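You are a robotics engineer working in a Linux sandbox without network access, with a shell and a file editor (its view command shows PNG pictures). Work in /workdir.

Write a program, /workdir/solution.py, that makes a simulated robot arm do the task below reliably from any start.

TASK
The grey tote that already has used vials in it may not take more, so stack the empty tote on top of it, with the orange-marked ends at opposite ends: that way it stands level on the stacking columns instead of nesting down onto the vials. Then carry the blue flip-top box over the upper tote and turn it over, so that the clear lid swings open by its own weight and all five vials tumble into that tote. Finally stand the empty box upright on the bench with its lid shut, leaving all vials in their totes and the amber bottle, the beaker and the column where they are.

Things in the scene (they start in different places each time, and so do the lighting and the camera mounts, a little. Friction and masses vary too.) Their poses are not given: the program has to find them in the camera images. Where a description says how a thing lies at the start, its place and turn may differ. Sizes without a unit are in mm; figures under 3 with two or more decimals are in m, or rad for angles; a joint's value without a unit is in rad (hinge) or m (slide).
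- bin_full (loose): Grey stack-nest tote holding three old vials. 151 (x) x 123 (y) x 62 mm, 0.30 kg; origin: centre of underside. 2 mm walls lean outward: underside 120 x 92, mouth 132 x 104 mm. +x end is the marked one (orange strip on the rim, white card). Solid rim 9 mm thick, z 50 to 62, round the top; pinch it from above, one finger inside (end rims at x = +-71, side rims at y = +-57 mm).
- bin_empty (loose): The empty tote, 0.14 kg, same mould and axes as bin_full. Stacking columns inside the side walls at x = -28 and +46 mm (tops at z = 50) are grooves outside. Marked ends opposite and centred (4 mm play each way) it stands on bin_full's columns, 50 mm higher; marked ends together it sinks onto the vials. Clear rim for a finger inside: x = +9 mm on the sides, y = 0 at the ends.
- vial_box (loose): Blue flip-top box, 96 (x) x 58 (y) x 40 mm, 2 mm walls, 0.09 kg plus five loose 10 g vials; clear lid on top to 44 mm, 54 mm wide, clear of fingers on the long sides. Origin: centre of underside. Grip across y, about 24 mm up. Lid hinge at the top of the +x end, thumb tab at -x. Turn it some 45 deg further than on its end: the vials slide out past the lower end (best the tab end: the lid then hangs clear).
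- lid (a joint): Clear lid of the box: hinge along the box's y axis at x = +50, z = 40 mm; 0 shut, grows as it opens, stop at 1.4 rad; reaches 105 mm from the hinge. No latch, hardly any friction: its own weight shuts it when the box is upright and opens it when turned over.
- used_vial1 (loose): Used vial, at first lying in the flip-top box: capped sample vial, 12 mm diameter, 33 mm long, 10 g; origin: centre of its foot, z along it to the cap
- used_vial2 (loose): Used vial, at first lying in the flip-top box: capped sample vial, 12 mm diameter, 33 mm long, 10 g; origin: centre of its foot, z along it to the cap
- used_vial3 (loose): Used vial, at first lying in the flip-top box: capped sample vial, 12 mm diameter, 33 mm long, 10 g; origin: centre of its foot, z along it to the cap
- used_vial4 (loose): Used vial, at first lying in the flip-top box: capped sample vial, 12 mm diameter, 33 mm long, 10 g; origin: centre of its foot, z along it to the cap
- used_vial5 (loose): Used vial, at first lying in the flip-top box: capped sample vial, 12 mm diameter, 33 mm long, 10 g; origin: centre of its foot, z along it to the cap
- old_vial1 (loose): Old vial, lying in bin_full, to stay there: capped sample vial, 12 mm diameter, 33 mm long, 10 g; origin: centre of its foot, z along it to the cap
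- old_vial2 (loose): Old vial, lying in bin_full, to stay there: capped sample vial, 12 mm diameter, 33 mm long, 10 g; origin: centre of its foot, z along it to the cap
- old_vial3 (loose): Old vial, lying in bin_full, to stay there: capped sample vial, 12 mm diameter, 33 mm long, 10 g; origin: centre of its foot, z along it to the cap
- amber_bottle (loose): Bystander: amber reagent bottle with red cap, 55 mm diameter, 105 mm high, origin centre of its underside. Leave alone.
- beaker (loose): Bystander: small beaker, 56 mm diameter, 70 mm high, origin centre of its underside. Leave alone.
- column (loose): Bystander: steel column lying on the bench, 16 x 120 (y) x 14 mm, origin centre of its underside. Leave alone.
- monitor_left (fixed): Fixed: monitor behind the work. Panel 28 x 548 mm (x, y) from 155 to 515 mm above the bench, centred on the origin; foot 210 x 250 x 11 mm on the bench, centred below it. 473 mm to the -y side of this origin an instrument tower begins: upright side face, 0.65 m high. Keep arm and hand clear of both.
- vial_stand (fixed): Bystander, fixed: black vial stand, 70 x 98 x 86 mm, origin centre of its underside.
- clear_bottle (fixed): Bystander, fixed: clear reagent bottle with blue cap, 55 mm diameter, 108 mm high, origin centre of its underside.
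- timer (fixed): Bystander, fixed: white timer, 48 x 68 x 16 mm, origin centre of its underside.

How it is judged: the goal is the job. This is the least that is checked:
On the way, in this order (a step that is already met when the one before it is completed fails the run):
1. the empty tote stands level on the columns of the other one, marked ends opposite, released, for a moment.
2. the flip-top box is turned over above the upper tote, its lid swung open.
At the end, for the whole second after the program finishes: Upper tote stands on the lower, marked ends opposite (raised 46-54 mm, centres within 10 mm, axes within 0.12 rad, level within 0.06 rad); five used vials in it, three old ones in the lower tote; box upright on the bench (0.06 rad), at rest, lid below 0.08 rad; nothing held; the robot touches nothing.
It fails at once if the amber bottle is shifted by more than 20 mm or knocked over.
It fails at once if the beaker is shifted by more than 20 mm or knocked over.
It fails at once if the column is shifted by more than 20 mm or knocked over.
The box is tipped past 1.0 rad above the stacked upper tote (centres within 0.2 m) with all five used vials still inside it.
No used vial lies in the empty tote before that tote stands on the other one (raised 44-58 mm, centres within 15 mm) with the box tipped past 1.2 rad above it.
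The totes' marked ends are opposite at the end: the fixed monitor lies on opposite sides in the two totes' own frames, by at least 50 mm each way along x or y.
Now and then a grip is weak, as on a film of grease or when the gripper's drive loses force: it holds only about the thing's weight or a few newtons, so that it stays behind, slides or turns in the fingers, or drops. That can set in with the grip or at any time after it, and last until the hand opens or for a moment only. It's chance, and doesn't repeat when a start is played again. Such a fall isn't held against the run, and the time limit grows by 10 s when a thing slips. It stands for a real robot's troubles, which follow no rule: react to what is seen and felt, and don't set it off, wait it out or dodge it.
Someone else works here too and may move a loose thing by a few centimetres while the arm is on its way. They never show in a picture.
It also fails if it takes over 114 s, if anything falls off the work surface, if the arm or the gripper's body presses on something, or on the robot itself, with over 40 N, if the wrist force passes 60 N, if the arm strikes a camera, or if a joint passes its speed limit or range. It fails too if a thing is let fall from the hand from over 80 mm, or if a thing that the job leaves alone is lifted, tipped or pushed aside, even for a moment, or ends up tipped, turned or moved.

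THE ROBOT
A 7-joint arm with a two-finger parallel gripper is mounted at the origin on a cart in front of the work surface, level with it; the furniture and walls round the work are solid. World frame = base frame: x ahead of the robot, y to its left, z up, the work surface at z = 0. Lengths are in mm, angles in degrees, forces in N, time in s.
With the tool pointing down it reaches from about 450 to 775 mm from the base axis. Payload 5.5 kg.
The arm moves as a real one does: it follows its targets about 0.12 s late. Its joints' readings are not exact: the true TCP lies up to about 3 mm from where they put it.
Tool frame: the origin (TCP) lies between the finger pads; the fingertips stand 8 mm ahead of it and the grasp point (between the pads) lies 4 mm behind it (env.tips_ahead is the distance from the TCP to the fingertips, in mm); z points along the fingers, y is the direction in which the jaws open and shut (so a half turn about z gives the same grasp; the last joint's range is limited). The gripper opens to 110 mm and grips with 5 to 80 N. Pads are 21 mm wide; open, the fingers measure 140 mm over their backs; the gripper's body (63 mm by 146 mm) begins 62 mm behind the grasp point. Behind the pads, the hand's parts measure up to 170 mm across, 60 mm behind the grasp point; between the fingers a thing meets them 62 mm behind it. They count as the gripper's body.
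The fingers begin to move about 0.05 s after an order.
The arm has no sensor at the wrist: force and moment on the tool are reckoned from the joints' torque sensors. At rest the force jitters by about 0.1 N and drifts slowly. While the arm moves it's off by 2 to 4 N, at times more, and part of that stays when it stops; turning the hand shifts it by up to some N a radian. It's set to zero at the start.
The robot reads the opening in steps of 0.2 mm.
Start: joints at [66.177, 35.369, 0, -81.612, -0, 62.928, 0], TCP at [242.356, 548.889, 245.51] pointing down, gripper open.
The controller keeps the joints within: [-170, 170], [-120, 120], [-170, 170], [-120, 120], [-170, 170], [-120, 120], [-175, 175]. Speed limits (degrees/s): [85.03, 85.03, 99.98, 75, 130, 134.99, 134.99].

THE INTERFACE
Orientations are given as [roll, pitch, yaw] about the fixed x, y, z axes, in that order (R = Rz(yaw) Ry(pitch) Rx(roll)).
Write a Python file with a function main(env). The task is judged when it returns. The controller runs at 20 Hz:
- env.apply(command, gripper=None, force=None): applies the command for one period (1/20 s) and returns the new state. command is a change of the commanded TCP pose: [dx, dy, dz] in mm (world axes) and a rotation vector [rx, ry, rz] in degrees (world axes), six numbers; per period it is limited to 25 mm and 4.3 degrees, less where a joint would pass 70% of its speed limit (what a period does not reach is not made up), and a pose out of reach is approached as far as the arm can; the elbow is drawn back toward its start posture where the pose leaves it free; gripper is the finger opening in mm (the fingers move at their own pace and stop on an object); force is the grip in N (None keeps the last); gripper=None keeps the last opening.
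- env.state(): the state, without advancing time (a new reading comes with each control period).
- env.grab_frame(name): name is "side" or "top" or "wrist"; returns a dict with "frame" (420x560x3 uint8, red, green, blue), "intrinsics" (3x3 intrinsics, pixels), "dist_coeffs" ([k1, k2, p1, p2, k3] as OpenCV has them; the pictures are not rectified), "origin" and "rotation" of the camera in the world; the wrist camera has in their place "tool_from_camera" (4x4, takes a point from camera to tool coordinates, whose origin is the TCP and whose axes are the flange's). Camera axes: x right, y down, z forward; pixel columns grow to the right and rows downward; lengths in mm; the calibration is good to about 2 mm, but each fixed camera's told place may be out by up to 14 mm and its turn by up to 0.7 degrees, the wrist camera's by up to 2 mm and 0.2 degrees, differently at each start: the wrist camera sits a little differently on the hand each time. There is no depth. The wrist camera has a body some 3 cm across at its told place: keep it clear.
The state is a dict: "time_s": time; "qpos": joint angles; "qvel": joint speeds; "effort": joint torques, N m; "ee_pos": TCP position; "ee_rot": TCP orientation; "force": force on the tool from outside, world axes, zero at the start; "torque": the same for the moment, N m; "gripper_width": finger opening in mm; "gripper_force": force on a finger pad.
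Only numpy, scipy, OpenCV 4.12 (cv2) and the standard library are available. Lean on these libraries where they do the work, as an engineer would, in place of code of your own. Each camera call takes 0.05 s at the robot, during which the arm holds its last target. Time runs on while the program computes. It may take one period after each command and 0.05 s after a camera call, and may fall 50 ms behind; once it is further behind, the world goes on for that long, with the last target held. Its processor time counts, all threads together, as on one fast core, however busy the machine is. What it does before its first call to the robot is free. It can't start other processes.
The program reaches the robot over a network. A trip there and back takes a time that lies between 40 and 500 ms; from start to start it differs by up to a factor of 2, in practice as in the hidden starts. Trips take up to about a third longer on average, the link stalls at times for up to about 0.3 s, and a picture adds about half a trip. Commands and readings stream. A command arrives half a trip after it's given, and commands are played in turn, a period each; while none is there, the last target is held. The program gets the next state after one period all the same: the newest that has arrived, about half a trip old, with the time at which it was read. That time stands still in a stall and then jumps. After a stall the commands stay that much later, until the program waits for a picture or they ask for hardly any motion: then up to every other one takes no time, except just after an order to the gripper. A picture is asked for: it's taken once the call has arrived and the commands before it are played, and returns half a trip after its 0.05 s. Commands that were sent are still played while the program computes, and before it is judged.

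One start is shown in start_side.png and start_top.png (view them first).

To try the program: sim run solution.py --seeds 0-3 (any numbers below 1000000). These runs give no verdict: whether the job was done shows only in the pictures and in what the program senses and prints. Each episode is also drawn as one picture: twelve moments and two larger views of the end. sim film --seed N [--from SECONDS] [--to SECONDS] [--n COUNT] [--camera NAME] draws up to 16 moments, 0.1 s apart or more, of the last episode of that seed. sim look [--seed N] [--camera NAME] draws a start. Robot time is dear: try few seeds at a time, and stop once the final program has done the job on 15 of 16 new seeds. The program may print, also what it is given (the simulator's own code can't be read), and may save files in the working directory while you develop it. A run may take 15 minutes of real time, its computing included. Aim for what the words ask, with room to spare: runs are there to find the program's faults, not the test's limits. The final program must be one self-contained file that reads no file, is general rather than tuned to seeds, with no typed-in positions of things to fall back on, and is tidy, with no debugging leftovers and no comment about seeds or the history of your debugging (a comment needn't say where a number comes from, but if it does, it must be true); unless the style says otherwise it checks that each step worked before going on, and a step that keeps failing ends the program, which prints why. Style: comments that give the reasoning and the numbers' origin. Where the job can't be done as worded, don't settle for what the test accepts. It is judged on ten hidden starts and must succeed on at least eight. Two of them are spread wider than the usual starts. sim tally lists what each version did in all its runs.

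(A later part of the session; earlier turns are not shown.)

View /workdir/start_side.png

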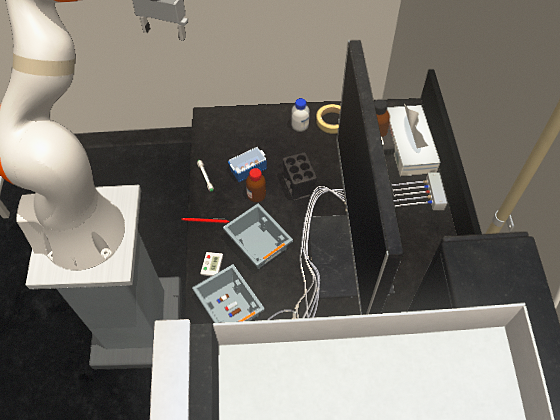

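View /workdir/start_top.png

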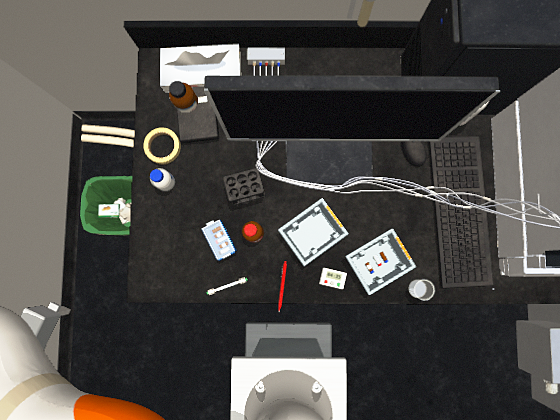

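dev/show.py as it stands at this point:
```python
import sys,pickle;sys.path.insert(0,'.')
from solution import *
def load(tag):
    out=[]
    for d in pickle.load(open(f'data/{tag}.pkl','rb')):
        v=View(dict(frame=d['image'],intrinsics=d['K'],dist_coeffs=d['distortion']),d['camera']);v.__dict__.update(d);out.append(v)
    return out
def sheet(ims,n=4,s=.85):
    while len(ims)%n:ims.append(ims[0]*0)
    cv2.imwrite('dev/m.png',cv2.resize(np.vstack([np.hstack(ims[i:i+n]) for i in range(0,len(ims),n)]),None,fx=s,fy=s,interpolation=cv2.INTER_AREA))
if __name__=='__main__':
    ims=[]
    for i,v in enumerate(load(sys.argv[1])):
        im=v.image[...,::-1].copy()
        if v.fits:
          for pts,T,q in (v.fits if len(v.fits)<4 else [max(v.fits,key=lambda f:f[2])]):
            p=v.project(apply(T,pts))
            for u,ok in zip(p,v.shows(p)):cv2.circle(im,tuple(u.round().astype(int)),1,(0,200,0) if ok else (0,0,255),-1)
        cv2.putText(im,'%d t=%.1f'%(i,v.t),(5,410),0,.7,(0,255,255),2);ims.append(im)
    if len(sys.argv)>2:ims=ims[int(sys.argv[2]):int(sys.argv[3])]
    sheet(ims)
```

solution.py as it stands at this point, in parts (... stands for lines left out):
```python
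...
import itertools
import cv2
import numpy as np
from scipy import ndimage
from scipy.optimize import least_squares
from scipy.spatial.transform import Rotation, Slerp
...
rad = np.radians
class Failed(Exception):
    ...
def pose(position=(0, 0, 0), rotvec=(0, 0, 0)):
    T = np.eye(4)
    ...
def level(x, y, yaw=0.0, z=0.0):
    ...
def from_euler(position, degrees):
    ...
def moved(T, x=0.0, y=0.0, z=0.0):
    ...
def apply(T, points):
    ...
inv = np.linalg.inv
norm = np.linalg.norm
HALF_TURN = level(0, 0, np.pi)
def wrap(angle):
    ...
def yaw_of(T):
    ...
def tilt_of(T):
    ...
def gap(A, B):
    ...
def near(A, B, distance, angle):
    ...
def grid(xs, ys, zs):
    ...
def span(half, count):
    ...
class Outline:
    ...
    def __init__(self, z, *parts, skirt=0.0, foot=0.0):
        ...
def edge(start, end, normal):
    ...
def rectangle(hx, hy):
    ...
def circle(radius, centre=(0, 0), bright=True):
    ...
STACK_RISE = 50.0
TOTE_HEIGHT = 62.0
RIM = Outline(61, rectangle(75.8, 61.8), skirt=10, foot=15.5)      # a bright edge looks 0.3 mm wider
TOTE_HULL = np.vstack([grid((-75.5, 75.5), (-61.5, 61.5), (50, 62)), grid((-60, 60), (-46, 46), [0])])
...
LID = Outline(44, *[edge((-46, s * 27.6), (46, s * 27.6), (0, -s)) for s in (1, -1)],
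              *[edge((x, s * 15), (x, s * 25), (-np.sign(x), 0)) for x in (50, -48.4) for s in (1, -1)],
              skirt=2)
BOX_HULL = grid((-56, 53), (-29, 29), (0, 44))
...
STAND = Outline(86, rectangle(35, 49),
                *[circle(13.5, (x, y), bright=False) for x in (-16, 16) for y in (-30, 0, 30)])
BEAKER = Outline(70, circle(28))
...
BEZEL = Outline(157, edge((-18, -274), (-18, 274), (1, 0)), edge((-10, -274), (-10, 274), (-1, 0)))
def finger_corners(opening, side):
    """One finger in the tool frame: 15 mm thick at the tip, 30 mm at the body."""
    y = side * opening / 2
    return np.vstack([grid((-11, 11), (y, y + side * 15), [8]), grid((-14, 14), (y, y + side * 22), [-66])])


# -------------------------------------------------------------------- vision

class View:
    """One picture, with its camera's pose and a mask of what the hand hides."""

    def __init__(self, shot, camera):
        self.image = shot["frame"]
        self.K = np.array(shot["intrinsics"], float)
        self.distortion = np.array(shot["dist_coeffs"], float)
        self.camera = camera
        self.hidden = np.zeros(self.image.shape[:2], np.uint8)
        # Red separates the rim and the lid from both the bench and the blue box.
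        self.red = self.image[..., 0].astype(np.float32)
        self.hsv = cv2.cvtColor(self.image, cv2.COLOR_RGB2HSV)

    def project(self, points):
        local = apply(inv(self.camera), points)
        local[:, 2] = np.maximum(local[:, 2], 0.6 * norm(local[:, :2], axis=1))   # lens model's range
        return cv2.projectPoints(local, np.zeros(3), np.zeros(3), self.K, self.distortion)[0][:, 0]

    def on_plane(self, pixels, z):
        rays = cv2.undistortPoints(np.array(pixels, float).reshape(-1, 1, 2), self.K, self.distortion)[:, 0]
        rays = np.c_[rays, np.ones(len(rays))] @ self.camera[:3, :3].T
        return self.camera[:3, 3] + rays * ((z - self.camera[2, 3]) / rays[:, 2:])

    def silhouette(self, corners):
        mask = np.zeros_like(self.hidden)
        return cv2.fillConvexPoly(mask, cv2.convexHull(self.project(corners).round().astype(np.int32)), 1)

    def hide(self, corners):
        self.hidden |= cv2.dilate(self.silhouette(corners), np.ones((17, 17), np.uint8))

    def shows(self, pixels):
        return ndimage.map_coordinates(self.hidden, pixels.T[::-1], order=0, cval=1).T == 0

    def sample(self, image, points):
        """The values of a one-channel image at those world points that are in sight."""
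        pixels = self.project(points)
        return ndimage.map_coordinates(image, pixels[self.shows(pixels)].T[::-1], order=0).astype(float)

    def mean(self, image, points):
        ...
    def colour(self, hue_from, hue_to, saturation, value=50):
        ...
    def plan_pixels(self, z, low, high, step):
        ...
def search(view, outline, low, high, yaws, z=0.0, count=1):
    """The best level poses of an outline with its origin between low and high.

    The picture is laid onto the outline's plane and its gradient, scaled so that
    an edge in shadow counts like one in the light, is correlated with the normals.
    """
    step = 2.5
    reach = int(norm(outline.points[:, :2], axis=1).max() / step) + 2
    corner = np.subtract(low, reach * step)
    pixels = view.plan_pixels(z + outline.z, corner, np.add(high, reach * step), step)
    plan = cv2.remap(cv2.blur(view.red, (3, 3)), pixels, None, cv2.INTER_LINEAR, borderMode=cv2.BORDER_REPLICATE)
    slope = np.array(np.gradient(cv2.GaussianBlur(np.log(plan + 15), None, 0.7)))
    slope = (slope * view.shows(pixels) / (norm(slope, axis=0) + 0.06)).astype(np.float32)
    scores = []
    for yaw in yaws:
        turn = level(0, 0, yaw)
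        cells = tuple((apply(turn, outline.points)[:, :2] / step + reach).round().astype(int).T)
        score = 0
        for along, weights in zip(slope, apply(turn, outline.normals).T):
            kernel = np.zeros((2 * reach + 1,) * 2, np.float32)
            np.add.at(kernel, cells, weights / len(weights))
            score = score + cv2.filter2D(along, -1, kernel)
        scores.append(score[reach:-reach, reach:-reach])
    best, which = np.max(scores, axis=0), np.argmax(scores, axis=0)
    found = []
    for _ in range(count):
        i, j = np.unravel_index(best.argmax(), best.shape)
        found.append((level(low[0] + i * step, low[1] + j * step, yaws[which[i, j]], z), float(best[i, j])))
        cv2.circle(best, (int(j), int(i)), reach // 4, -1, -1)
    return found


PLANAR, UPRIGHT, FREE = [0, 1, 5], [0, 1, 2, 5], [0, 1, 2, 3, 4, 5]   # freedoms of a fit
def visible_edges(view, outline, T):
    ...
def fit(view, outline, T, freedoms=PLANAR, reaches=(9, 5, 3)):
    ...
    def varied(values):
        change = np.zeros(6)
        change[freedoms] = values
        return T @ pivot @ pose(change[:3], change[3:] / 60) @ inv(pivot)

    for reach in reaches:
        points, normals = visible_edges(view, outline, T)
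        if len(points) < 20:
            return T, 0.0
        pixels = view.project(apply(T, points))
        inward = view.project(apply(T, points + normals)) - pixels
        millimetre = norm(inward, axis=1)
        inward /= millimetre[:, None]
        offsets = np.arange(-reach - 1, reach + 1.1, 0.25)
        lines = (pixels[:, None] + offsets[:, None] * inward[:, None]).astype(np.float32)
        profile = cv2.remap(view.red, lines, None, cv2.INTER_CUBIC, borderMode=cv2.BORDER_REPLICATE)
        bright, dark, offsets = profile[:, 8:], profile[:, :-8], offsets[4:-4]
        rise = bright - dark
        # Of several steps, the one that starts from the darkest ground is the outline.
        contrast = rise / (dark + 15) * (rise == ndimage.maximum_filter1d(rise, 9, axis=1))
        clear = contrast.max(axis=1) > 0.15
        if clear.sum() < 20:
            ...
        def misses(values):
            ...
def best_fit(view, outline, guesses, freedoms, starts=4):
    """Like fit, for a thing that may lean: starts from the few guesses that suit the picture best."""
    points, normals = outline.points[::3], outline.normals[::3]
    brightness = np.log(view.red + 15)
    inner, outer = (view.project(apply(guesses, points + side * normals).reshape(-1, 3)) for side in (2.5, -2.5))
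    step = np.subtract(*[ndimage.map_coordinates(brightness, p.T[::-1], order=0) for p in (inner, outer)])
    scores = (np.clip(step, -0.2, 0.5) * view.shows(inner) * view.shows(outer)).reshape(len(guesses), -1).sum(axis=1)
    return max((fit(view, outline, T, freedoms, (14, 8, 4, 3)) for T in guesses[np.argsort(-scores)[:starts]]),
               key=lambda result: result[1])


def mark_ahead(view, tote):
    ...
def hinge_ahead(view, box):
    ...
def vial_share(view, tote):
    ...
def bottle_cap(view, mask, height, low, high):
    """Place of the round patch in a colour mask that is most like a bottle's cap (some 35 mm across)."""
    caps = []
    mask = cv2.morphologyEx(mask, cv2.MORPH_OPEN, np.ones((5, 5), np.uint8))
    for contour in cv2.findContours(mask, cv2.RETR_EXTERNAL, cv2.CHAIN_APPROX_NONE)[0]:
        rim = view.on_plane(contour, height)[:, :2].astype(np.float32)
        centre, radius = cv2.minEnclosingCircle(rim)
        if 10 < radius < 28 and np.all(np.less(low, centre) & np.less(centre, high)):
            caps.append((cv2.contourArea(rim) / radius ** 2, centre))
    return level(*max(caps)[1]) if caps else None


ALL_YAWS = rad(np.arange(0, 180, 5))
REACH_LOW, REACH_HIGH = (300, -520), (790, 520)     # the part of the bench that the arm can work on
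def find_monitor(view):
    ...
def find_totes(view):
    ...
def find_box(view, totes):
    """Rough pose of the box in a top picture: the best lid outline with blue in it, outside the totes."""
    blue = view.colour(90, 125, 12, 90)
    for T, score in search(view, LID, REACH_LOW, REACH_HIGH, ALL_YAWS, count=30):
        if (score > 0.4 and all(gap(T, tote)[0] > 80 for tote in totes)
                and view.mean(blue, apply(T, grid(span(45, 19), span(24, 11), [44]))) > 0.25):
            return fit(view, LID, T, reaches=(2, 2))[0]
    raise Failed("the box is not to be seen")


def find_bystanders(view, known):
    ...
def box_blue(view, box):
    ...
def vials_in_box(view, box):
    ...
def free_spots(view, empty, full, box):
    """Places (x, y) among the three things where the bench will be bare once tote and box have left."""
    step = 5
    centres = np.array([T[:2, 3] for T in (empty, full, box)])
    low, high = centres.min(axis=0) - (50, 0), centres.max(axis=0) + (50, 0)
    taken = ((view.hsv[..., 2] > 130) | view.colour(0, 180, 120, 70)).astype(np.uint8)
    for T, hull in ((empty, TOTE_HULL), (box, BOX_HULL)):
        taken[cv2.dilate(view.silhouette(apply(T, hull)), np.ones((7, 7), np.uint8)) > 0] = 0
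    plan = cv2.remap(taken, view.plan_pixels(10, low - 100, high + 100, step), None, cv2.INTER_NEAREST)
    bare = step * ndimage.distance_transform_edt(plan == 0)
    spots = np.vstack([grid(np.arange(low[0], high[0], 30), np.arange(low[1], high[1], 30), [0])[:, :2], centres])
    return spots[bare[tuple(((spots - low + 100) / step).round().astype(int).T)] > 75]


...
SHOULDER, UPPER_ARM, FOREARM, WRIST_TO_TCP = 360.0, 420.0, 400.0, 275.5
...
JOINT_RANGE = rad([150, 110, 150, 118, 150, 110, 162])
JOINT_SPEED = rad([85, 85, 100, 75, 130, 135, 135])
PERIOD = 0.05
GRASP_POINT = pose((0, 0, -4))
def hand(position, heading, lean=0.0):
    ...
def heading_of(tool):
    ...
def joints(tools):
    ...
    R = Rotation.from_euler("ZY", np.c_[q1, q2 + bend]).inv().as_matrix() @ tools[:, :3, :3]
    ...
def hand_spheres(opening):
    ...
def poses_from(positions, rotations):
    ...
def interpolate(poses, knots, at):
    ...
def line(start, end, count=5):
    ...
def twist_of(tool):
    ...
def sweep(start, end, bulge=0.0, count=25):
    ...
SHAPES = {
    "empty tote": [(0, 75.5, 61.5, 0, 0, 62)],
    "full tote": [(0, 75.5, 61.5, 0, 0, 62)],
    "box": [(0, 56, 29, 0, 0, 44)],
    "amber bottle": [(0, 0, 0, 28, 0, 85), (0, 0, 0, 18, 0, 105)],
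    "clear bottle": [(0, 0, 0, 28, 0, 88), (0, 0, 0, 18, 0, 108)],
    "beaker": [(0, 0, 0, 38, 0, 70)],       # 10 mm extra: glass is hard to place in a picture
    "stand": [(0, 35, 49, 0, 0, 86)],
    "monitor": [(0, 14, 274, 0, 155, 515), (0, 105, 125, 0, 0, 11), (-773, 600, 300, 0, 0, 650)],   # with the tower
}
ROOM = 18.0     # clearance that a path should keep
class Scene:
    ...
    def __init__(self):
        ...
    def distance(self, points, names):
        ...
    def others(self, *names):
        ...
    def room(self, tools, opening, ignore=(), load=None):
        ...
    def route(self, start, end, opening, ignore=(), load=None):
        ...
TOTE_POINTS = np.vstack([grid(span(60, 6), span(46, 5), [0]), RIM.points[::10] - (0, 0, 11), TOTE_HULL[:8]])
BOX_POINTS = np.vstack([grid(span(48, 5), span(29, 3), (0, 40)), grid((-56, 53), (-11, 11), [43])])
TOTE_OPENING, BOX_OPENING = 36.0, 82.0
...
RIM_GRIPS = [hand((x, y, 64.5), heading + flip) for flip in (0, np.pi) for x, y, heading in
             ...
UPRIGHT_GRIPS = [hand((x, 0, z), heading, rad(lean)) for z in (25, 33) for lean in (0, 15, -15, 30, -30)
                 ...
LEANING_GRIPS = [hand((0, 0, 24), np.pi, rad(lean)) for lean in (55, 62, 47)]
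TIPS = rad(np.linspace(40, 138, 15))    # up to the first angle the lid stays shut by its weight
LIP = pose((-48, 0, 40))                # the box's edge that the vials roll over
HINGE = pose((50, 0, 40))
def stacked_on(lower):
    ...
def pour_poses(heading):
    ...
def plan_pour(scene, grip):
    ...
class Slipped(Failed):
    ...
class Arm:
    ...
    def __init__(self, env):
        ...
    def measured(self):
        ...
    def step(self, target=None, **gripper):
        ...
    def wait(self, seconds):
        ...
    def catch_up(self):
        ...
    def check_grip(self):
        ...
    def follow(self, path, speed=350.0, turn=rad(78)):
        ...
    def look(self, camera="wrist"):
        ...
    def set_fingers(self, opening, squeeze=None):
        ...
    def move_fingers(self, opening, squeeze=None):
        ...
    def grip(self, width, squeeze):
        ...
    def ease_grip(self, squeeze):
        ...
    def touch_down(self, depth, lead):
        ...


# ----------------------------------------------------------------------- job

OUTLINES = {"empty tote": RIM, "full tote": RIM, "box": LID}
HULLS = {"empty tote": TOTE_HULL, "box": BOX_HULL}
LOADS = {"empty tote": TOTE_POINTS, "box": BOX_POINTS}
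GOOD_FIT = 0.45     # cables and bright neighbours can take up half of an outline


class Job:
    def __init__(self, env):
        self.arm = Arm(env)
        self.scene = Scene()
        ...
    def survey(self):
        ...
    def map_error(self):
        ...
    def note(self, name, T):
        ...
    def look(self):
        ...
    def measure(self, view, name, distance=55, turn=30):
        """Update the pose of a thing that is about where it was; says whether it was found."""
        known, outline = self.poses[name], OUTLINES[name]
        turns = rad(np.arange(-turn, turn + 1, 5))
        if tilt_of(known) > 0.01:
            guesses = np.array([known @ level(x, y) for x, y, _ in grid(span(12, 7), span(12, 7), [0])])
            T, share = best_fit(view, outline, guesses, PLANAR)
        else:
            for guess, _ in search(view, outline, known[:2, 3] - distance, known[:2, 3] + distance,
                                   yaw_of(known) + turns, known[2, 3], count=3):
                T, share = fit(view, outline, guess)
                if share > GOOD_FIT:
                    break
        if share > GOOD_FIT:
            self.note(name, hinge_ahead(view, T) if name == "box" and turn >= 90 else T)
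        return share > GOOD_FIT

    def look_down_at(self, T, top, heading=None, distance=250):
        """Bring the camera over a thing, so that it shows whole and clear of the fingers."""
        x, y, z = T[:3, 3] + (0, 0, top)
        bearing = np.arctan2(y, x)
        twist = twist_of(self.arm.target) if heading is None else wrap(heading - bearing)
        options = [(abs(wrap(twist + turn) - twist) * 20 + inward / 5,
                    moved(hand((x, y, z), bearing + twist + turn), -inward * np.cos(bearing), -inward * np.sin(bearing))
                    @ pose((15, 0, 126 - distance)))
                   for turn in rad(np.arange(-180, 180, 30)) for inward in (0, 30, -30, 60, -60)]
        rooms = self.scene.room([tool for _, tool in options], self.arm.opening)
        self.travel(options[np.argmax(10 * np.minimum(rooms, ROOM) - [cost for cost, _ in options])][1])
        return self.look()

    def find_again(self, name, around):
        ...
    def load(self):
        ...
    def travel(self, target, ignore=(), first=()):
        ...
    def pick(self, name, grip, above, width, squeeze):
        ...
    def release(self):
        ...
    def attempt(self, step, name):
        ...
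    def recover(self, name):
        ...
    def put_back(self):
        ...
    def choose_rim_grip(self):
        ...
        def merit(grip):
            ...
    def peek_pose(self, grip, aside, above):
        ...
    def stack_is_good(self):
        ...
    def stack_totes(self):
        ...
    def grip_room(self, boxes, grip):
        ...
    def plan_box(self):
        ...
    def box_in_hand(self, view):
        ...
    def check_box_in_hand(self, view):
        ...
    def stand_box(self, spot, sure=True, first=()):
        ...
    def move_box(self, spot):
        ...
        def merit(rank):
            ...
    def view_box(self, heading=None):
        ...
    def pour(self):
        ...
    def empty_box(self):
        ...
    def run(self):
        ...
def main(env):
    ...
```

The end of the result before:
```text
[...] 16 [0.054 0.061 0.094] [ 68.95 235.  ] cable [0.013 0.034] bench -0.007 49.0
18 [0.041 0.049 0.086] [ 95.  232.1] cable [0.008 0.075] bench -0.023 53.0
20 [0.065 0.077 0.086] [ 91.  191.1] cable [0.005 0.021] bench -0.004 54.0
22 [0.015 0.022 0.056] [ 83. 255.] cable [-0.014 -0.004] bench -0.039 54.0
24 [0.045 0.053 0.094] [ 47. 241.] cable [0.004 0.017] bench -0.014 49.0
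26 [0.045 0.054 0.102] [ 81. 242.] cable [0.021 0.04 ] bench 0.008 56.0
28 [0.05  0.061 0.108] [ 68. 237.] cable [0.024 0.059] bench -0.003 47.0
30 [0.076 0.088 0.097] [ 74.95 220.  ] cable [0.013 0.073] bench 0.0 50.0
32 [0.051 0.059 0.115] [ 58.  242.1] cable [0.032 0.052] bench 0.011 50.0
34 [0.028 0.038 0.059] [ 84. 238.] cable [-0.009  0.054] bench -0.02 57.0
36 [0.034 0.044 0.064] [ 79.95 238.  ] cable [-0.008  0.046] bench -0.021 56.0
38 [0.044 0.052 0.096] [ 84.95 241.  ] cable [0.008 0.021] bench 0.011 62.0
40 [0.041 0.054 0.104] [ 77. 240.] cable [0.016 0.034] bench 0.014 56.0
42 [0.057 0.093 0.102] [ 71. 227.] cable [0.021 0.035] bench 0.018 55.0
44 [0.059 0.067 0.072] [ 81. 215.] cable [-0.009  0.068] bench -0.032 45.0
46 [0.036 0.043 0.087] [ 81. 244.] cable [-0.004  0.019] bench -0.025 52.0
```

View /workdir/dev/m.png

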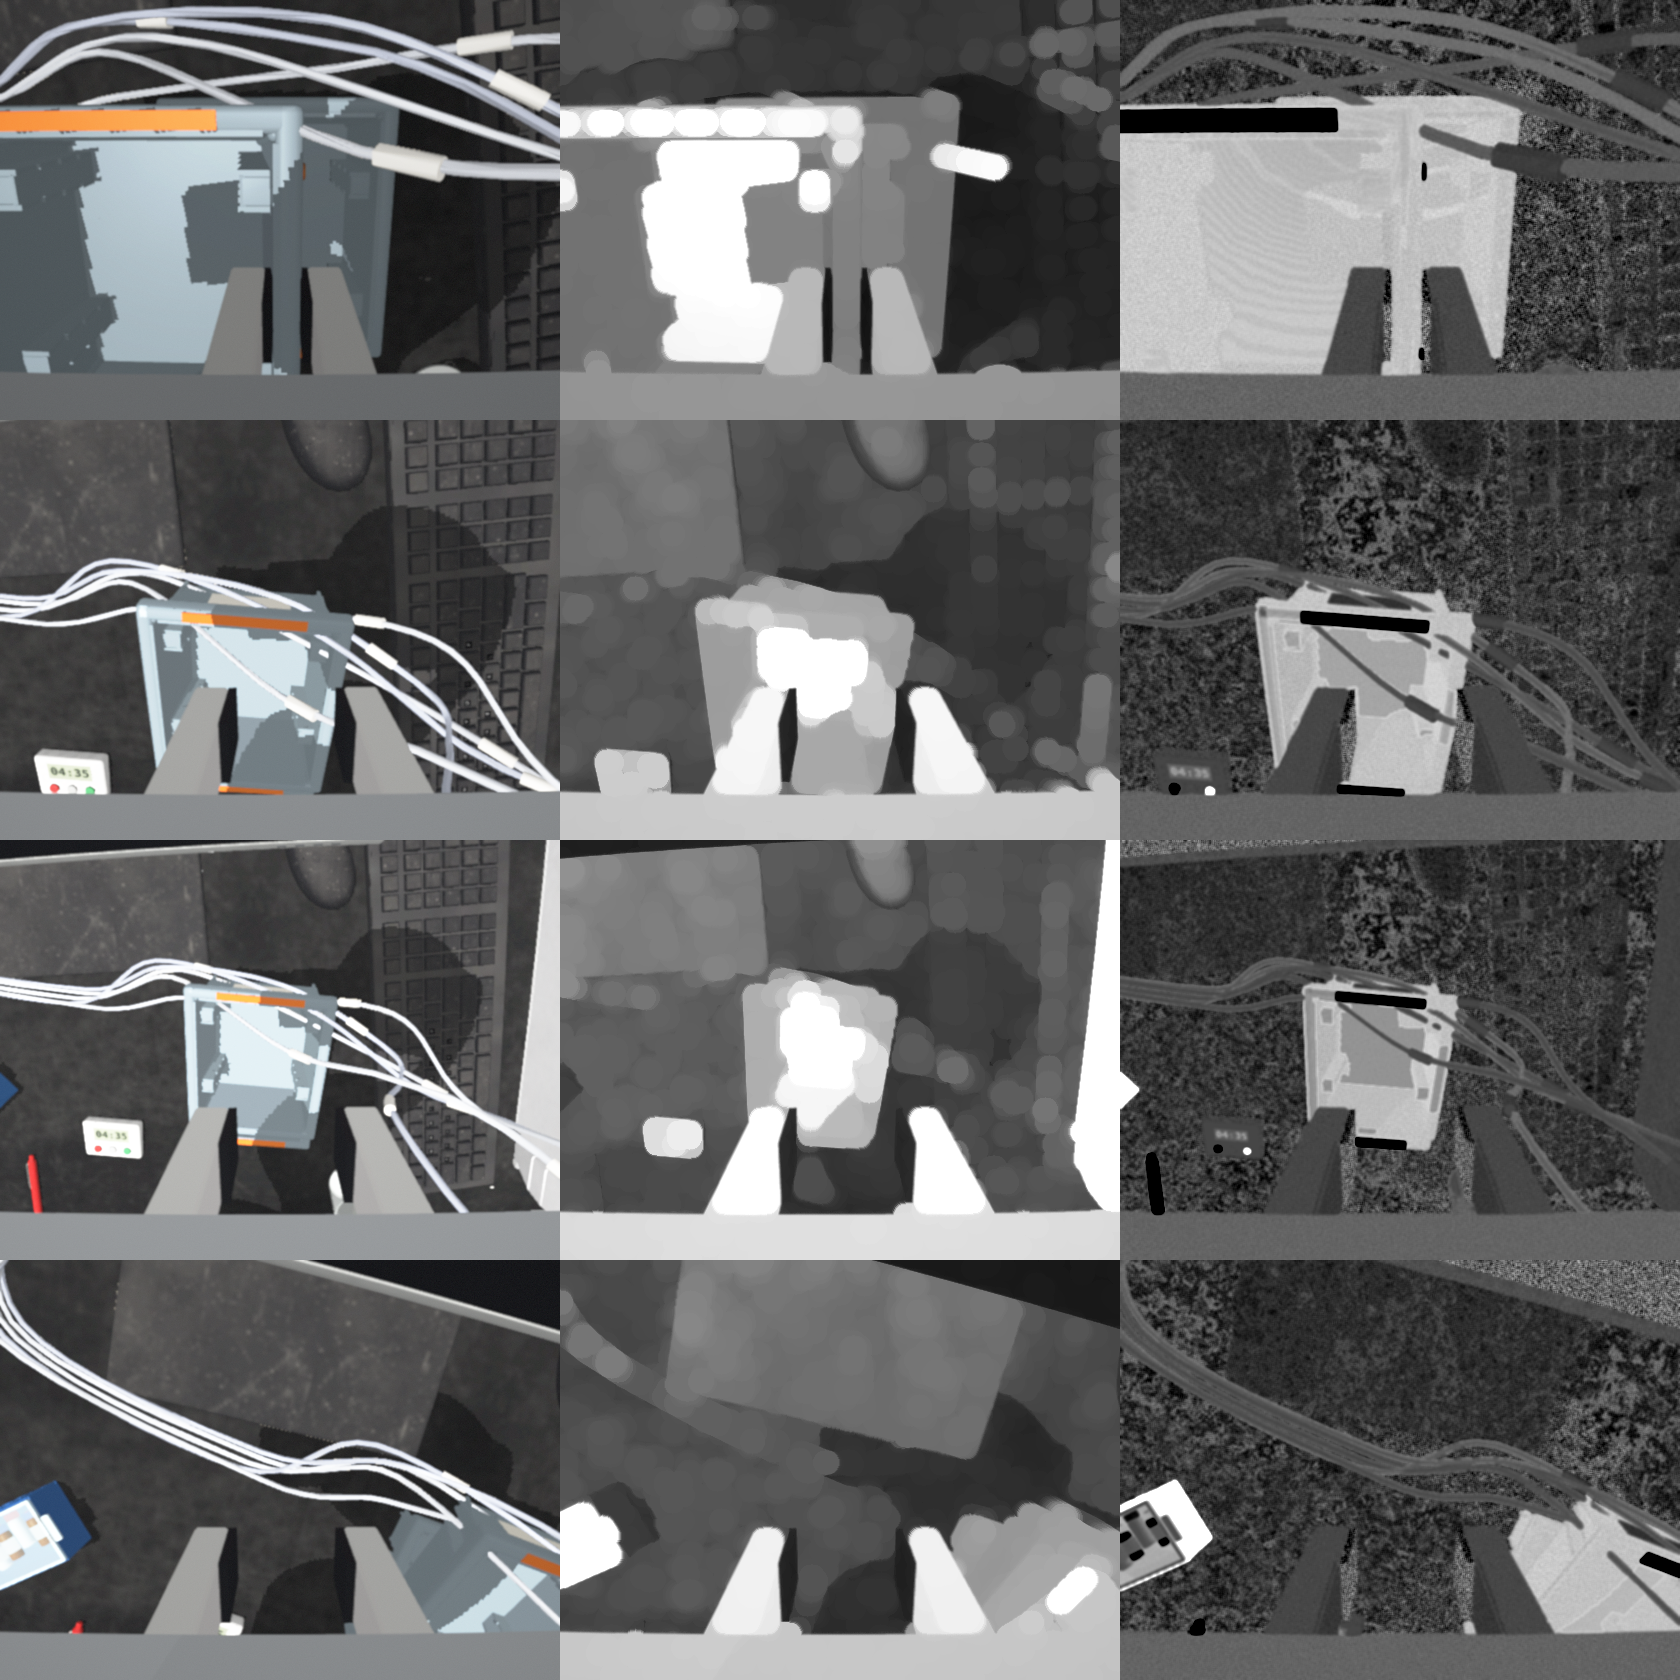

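```bash
cd /workdir; cat > dev/ed.py <<'E'
s=open('solution.py').read()
def R(a,b):
    global s
    assert s.count(a)==1,(s.count(a),a)
    s=s.replace(a,b)
def B(a,b,new):
    global s
    i=s.index(a);j=s.index(b,i);s=s[:i]+new+s[j:]
def W():open('solution.py','w').write(s)
E
python3 - <<'E'
exec(open('dev/ed.py').read())
R('''        self.hsv = cv2.cvtColor(self.image, cv2.COLOR_RGB2HSV)
''','''        self.hsv = cv2.cvtColor(self.image, cv2.COLOR_RGB2HSV)
        self.solid = np.ones_like(self.hidden)      # where a tote or the box can be

    def mask_clutter(self):
        """For close views: totes and box are broad, and either bright or bluer than the bench.
        What is bright but thin is a cable, and hides what is behind it."""
        red, green, _ = np.moveaxis(cv2.blur(self.image.astype(np.float32), (3, 3)), -1, 0)
        tint = (green - red) / (green + 10)
        dark = (green > 30) & (green < 90) & (self.hidden == 0)
        neutral = min(np.percentile(tint[dark], 30), 0.01) if dark.any() else 0.0
        bright = red > 135
        solid = (bright | ((tint > neutral + 0.045) & (green > 45))).astype(np.uint8) | self.colour(5, 32, 90)
        solid = cv2.morphologyEx(cv2.morphologyEx(solid, cv2.MORPH_CLOSE, disc(1)), cv2.MORPH_OPEN, disc(12))
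        self.solid = cv2.dilate(solid, disc(4))
        self.hidden |= cv2.dilate((bright & (self.solid == 0)).astype(np.uint8), disc(5))
''')
R('''class View:''','''def disc(radius):
    return cv2.getStructuringElement(cv2.MORPH_ELLIPSE, (2 * radius + 1,) * 2)


def lookup(image, pixels, outside=0):
    return ndimage.map_coordinates(image, pixels.T[::-1], order=0, cval=outside).T


class View:''')
R("ndimage.map_coordinates(self.hidden, pixels.T[::-1], order=0, cval=1).T == 0","lookup(self.hidden, pixels, outside=1) == 0")
R("ndimage.map_coordinates(image, pixels[self.shows(pixels)].T[::-1], order=0)","lookup(image, pixels[self.shows(pixels)])")
R("np.ones((17, 17), np.uint8)","disc(8)")
R("np.ones((7, 7), np.uint8)","disc(4)")
R("np.ones((5, 5), np.uint8)","disc(2)")
R("    slope = (slope * view.shows(pixels) / (norm","    slope *= view.shows(pixels) * lookup(view.solid, pixels)\n    slope = (slope / (norm")
R('''        clear = contrast.max(axis=1) > 0.15
''','''        contrast *= lookup(view.solid, lines[:, 4:-4])
        clear = contrast.max(axis=1) > 0.15
''')
B("    step = np.subtract(*[nd","    return max((fit",'''    step = np.clip(lookup(brightness, inner) - lookup(brightness, outer), -0.2, 0.5) * lookup(view.solid, inner)
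    scores = (step * view.shows(inner) * view.shows(outer)).reshape(len(guesses), -1).sum(axis=1)
''')
R('''gripper's body
''','''gripper's body
        view.mask_clutter()
''')
B("            for guess, _ in search(view, outline, known","        if share > GOOD_FIT:\n            self.note",'''            T, share = fit(view, outline, known, reaches=(12, 6, 3))
            if share < 0.8:
                for guess, _ in search(view, outline, known[:2, 3] - distance, known[:2, 3] + distance,
                                       yaw_of(known) + turns, known[2, 3], count=3):
                    other, other_share = fit(view, outline, guess)
                    if other_share > share + 0.05:
                        T, share = other, other_share
''')
R("GOOD_FIT = 0.45     # cables and bright neighbours can take up half of an outline","GOOD_FIT = 0.55     # a bright neighbour can blot out a part of an outline")
R("pose((15, 0, 126 - distance))","pose((25, 0, 126 - distance))")
R('''    blue = view.colour(90, 125, 12, 90)
''','')
R('''        if (score > 0.4 and all(gap(T, tote)[0] > 80 for tote in totes)
                and view.mean(blue, apply(T, grid(span(45, 19), span(24, 11), [44]))) > 0.25):''','''        if score > 0.4 and all(gap(T, tote)[0] > 80 for tote in totes) and box_blue(view, T) > 0.25:''')
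W()
E
sim run dev/wrap.py --seeds 0; cat data/41383.log; python3 dev/show.py 41383
```

View /workdir/dev/m.png

```text
seed 0: ran (55.68 s, 5.14 s of it while the program computed)
  peaks (forces smoothed over 0.04 s; joint_speed as a share of its limit): {'wrist_N': 18.84, 'joint_speed': 0.5}
  printed:
    19.1 s: the empty tote does not stand level on the columns
    44.6 s: the box has moved in the fingers
    Giving up: the box is not to be found right side up.
    tag 41383 ended at 54.2583
seed 0 drawn, picture: /workdir/pics/film_6_0.png
1 run
   0.5 look 0 [ 66.  35.  -0. -82.   0.  63.   0.] [ 0.  -0.1 -0. ] 110.594 0.0
   1.0    fit (450.2 305.0 0.0 y104.3 t0.0) 0.993
   1.0    fit (533.1 -287.2 0.0 y172.1 t0.0) 0.957
   1.6    fit (508.2 65.5 0.0 y127.4 t0.0) 1.000
   2.6 survey -> None ({'empty tote': '(450.2 305.0 0.0 y104.3 t0.0)', 'full tote': '(533.1 -287.2 0.0 y172.1 t0.0)', 'box': '(508.2 65.5 0.0 y127.4 t0.0)', 'monitor': '(752.5 -117.5 0.0 y-0.5 t0.0)', 'amber bottle': '(676.8 157.1 0.0 y0.0 t0.0)', 'clear bottle': '(624.0 376.9 0.0 y0.0 t0.0)', 'stand': '(662.5 262.5 0.0 y5.0 t0.0)', 'beaker': '(365.0 -390.0 0.0 y0.0 t0.0)'}, 49)
   4.7 look 1 [ 29.  39.   4. -85.  -3.  55. -70.] [-5.9 -0.  -0.8] 36.058 0.0
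   4.7    fit (444.1 302.0 0.0 y104.6 t0.0) 0.972
   5.9 look 2 [ 31.  47.   3. -87.  -3.  45. -69.] [-5.  -0.5 -0.3] 36.058 0.0
   5.9    fit (443.9 302.3 0.0 y104.5 t0.0) 0.922
   7.3 pick empty tote -> None 
   8.5 look 3 [ 32.  47.   1. -87.  -1.  46. -70.] [-5.5 -0.5 -1.5] 9.922 58.9
   8.5    fit (446.0 302.7 30.0 y104.5 t0.0) 1.000
  11.4 look 4 [-18.  45. -17. -83.  15.  54. -31.] [ 4.  -6.3 -2.9] 9.922 58.9
  11.4    fit (528.9 -289.2 0.0 y172.2 t0.0) 0.696
  11.5    fit (528.9 -289.2 0.0 y172.2 t0.0) 0.696
  11.5    fit (555.8 -292.8 0.0 y172.3 t0.0) 0.000
  11.5    fit (504.5 -285.9 0.0 y172.3 t0.0) 0.333
  14.5 touch_down -> False (array([ 530.5, -344.7,  120.4]), array([ 5. , -6.3, -1.1]))
  16.6 touch_down -> True (array([ 530.6, -344.8,  110.5]), array([ 3.3, -5.6, 10.2]))
  17.9 release -> None 
  19.1 look 5 [-29.  42.  -0. -74.   0.  64. -26.] [ 6.5 -6.8 -1.4] 36.058 0.0
  19.1    fit (533.6 -287.9 50.3 y-7.6 t2.2) 0.500
  19.1 ### 19.1 s: the empty tote does not stand level on the columns
  20.4 look 6 [-29.  37.   0. -66.  -0.  77. -27.] [ 5.2 -4.5 -1.2] 36.058 0.0
  20.6    fit (542.9 -298.9 23.1 y82.5 t0.7) 0.606
  20.6    fit (507.2 -292.6 6.3 y172.9 t4.8) 0.543
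  20.7    fit (523.6 -317.5 13.4 y81.4 t20.2) 0.358
  20.9    fit (547.5 -280.7 25.1 y82.5 t1.3) 0.446
  20.9    fit (550.2 -340.3 73.0 y83.5 t10.8) 0.349
  20.9    fit (531.5 -293.9 53.6 y172.4 t5.0) 0.816
  22.5 look 7 [-30.  42.   0. -72.  -0.  66. -28.] [ 5.1 -4.8 -0.7] 36.058 0.0
  22.6    fit (541.0 -296.7 7.8 y83.4 t13.1) 0.561
  22.6    fit (511.2 -300.5 29.0 y82.1 t23.5) 0.214
  22.6    fit (534.8 -335.2 16.2 y83.0 t8.0) 0.400
  22.8    fit (544.4 -269.3 20.4 y80.4 t27.8) 0.545
  22.8    fit (528.1 -288.2 49.7 y-7.7 t1.5) 0.893
  22.9    fit (541.1 -281.0 36.9 y-176.2 t32.5) 0.237
  23.1 find_again empty tote -> None (528.1 -288.2 49.7 y-7.7 t1.5)
  25.6 look 8 [ 14.  39.  -7. -94.   6.  47.  58.] [  4.1 -11.8   0. ] 82.038 0.0
  25.6    fit (499.6 64.7 0.0 y127.6 t0.0) 1.000
  25.7 plan_pour -> 37.024 . 
  25.7 plan_box -> (-3.3 0.0 21.7 y-0.0 t125.0) (484.1 70.8 0.0 y-60.0 t0.0) 
  27.2 look 9 [  11.   42.   -4. -104.    5.   34.   56.] [  4.1 -11.7  -0.4] 82.038 0.0
  27.2    fit (500.0 64.6 0.0 y127.7 t0.0) 1.000
  28.8 pick box -> None 
  30.1 look 10 [   9.   44.   -2. -104.    3.   32.   58.] [  3.3 -10.5  -2.2] 57.838 40.0
  30.1    fit (498.2 63.7 25.0 y128.1 t0.0) 1.000
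  30.1 box_in_hand -> 2.054 0.006 
  35.3 touch_down -> True (array([482.2,  70.1,  20.8]), array([-9.4, -2.4, 15.6]))
  36.8 release -> None 
  38.2 look 11 [  -1.   40.   10.  -94.   -8.   47. -107.] [-7.3 -1.1 -1. ] 82.038 0.0
  38.2    fit (482.8 71.8 0.0 y-60.2 t0.0) 1.000
  38.3 plan_pour -> 37.024 . 
  38.3 plan_box -> (-3.3 0.0 21.7 y-0.0 t125.0) None 
  40.0 look 12 [ -27.   66.   24.  -82.   19.   74. -140.] [-5.  -2.5  5.8] 82.038 0.0
  40.0    fit (483.0 71.3 0.0 y-60.1 t0.0) 1.000
  41.7 pick box -> None 
  41.8 plan_pour -> 37.024 . 
  44.6 look 13 [ -41.   49.    2.  -72.   12.   68. -127.] [-3.6  0.5 -0.4] 57.838 40.0
  44.6    fit (517.2 -382.0 171.3 y-95.1 t40.0) 0.000
  44.8    fit (524.4 -331.5 147.6 y-97.7 t0.4) 0.667
  44.8    fit (524.5 -331.4 147.5 y-97.7 t0.3) 0.667
  44.8    fit (524.5 -331.4 147.5 y-97.7 t0.3) 0.667
  44.8    fit (524.5 -331.4 147.5 y-97.7 t0.3) 0.667
  44.8 box_in_hand -> 31.950 0.690 
  44.8 ### 44.6 s: the box has moved in the fingers
  45.5 look 14 [ -41.   49.    3.  -72.   12.   68. -126.] [-3.5  0.5 -0.6] 57.838 40.0
  46.2 look 15 [ -41.   49.    3.  -72.   11.   68. -126.] [-3.5  0.5 -0.6] 57.838 40.0
  46.2    fit (524.4 -331.4 147.6 y-97.6 t0.4) 0.667
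  46.2 box_in_hand -> 0.120 0.001 
  50.4 touch_down -> False (array([488.6,  57.3,  18.8]), array([-5.3, -1.6,  3.9]))
  51.8 release -> None 
  53.6 look 16 [   4.   26.    3.  -85.   -2.   68. -114.] [-6.7 -1.  -0.9] 82.038 0.0
  53.7    fit (490.5 56.7 7.9 y119.5 t3.5) 1.000
  53.7    fit (490.7 56.9 8.1 y119.5 t3.3) 1.000
  53.8    fit (490.7 56.9 8.0 y119.5 t3.3) 1.000
  53.9    fit (490.8 56.9 8.0 y119.5 t3.1) 1.000
  53.9    fit (490.7 56.8 7.9 y119.5 t3.3) 1.000
  54.0    fit (490.7 56.8 7.9 y119.5 t3.2) 1.000
  54.3 ### Giving up: the box is not to be found right side up.
```

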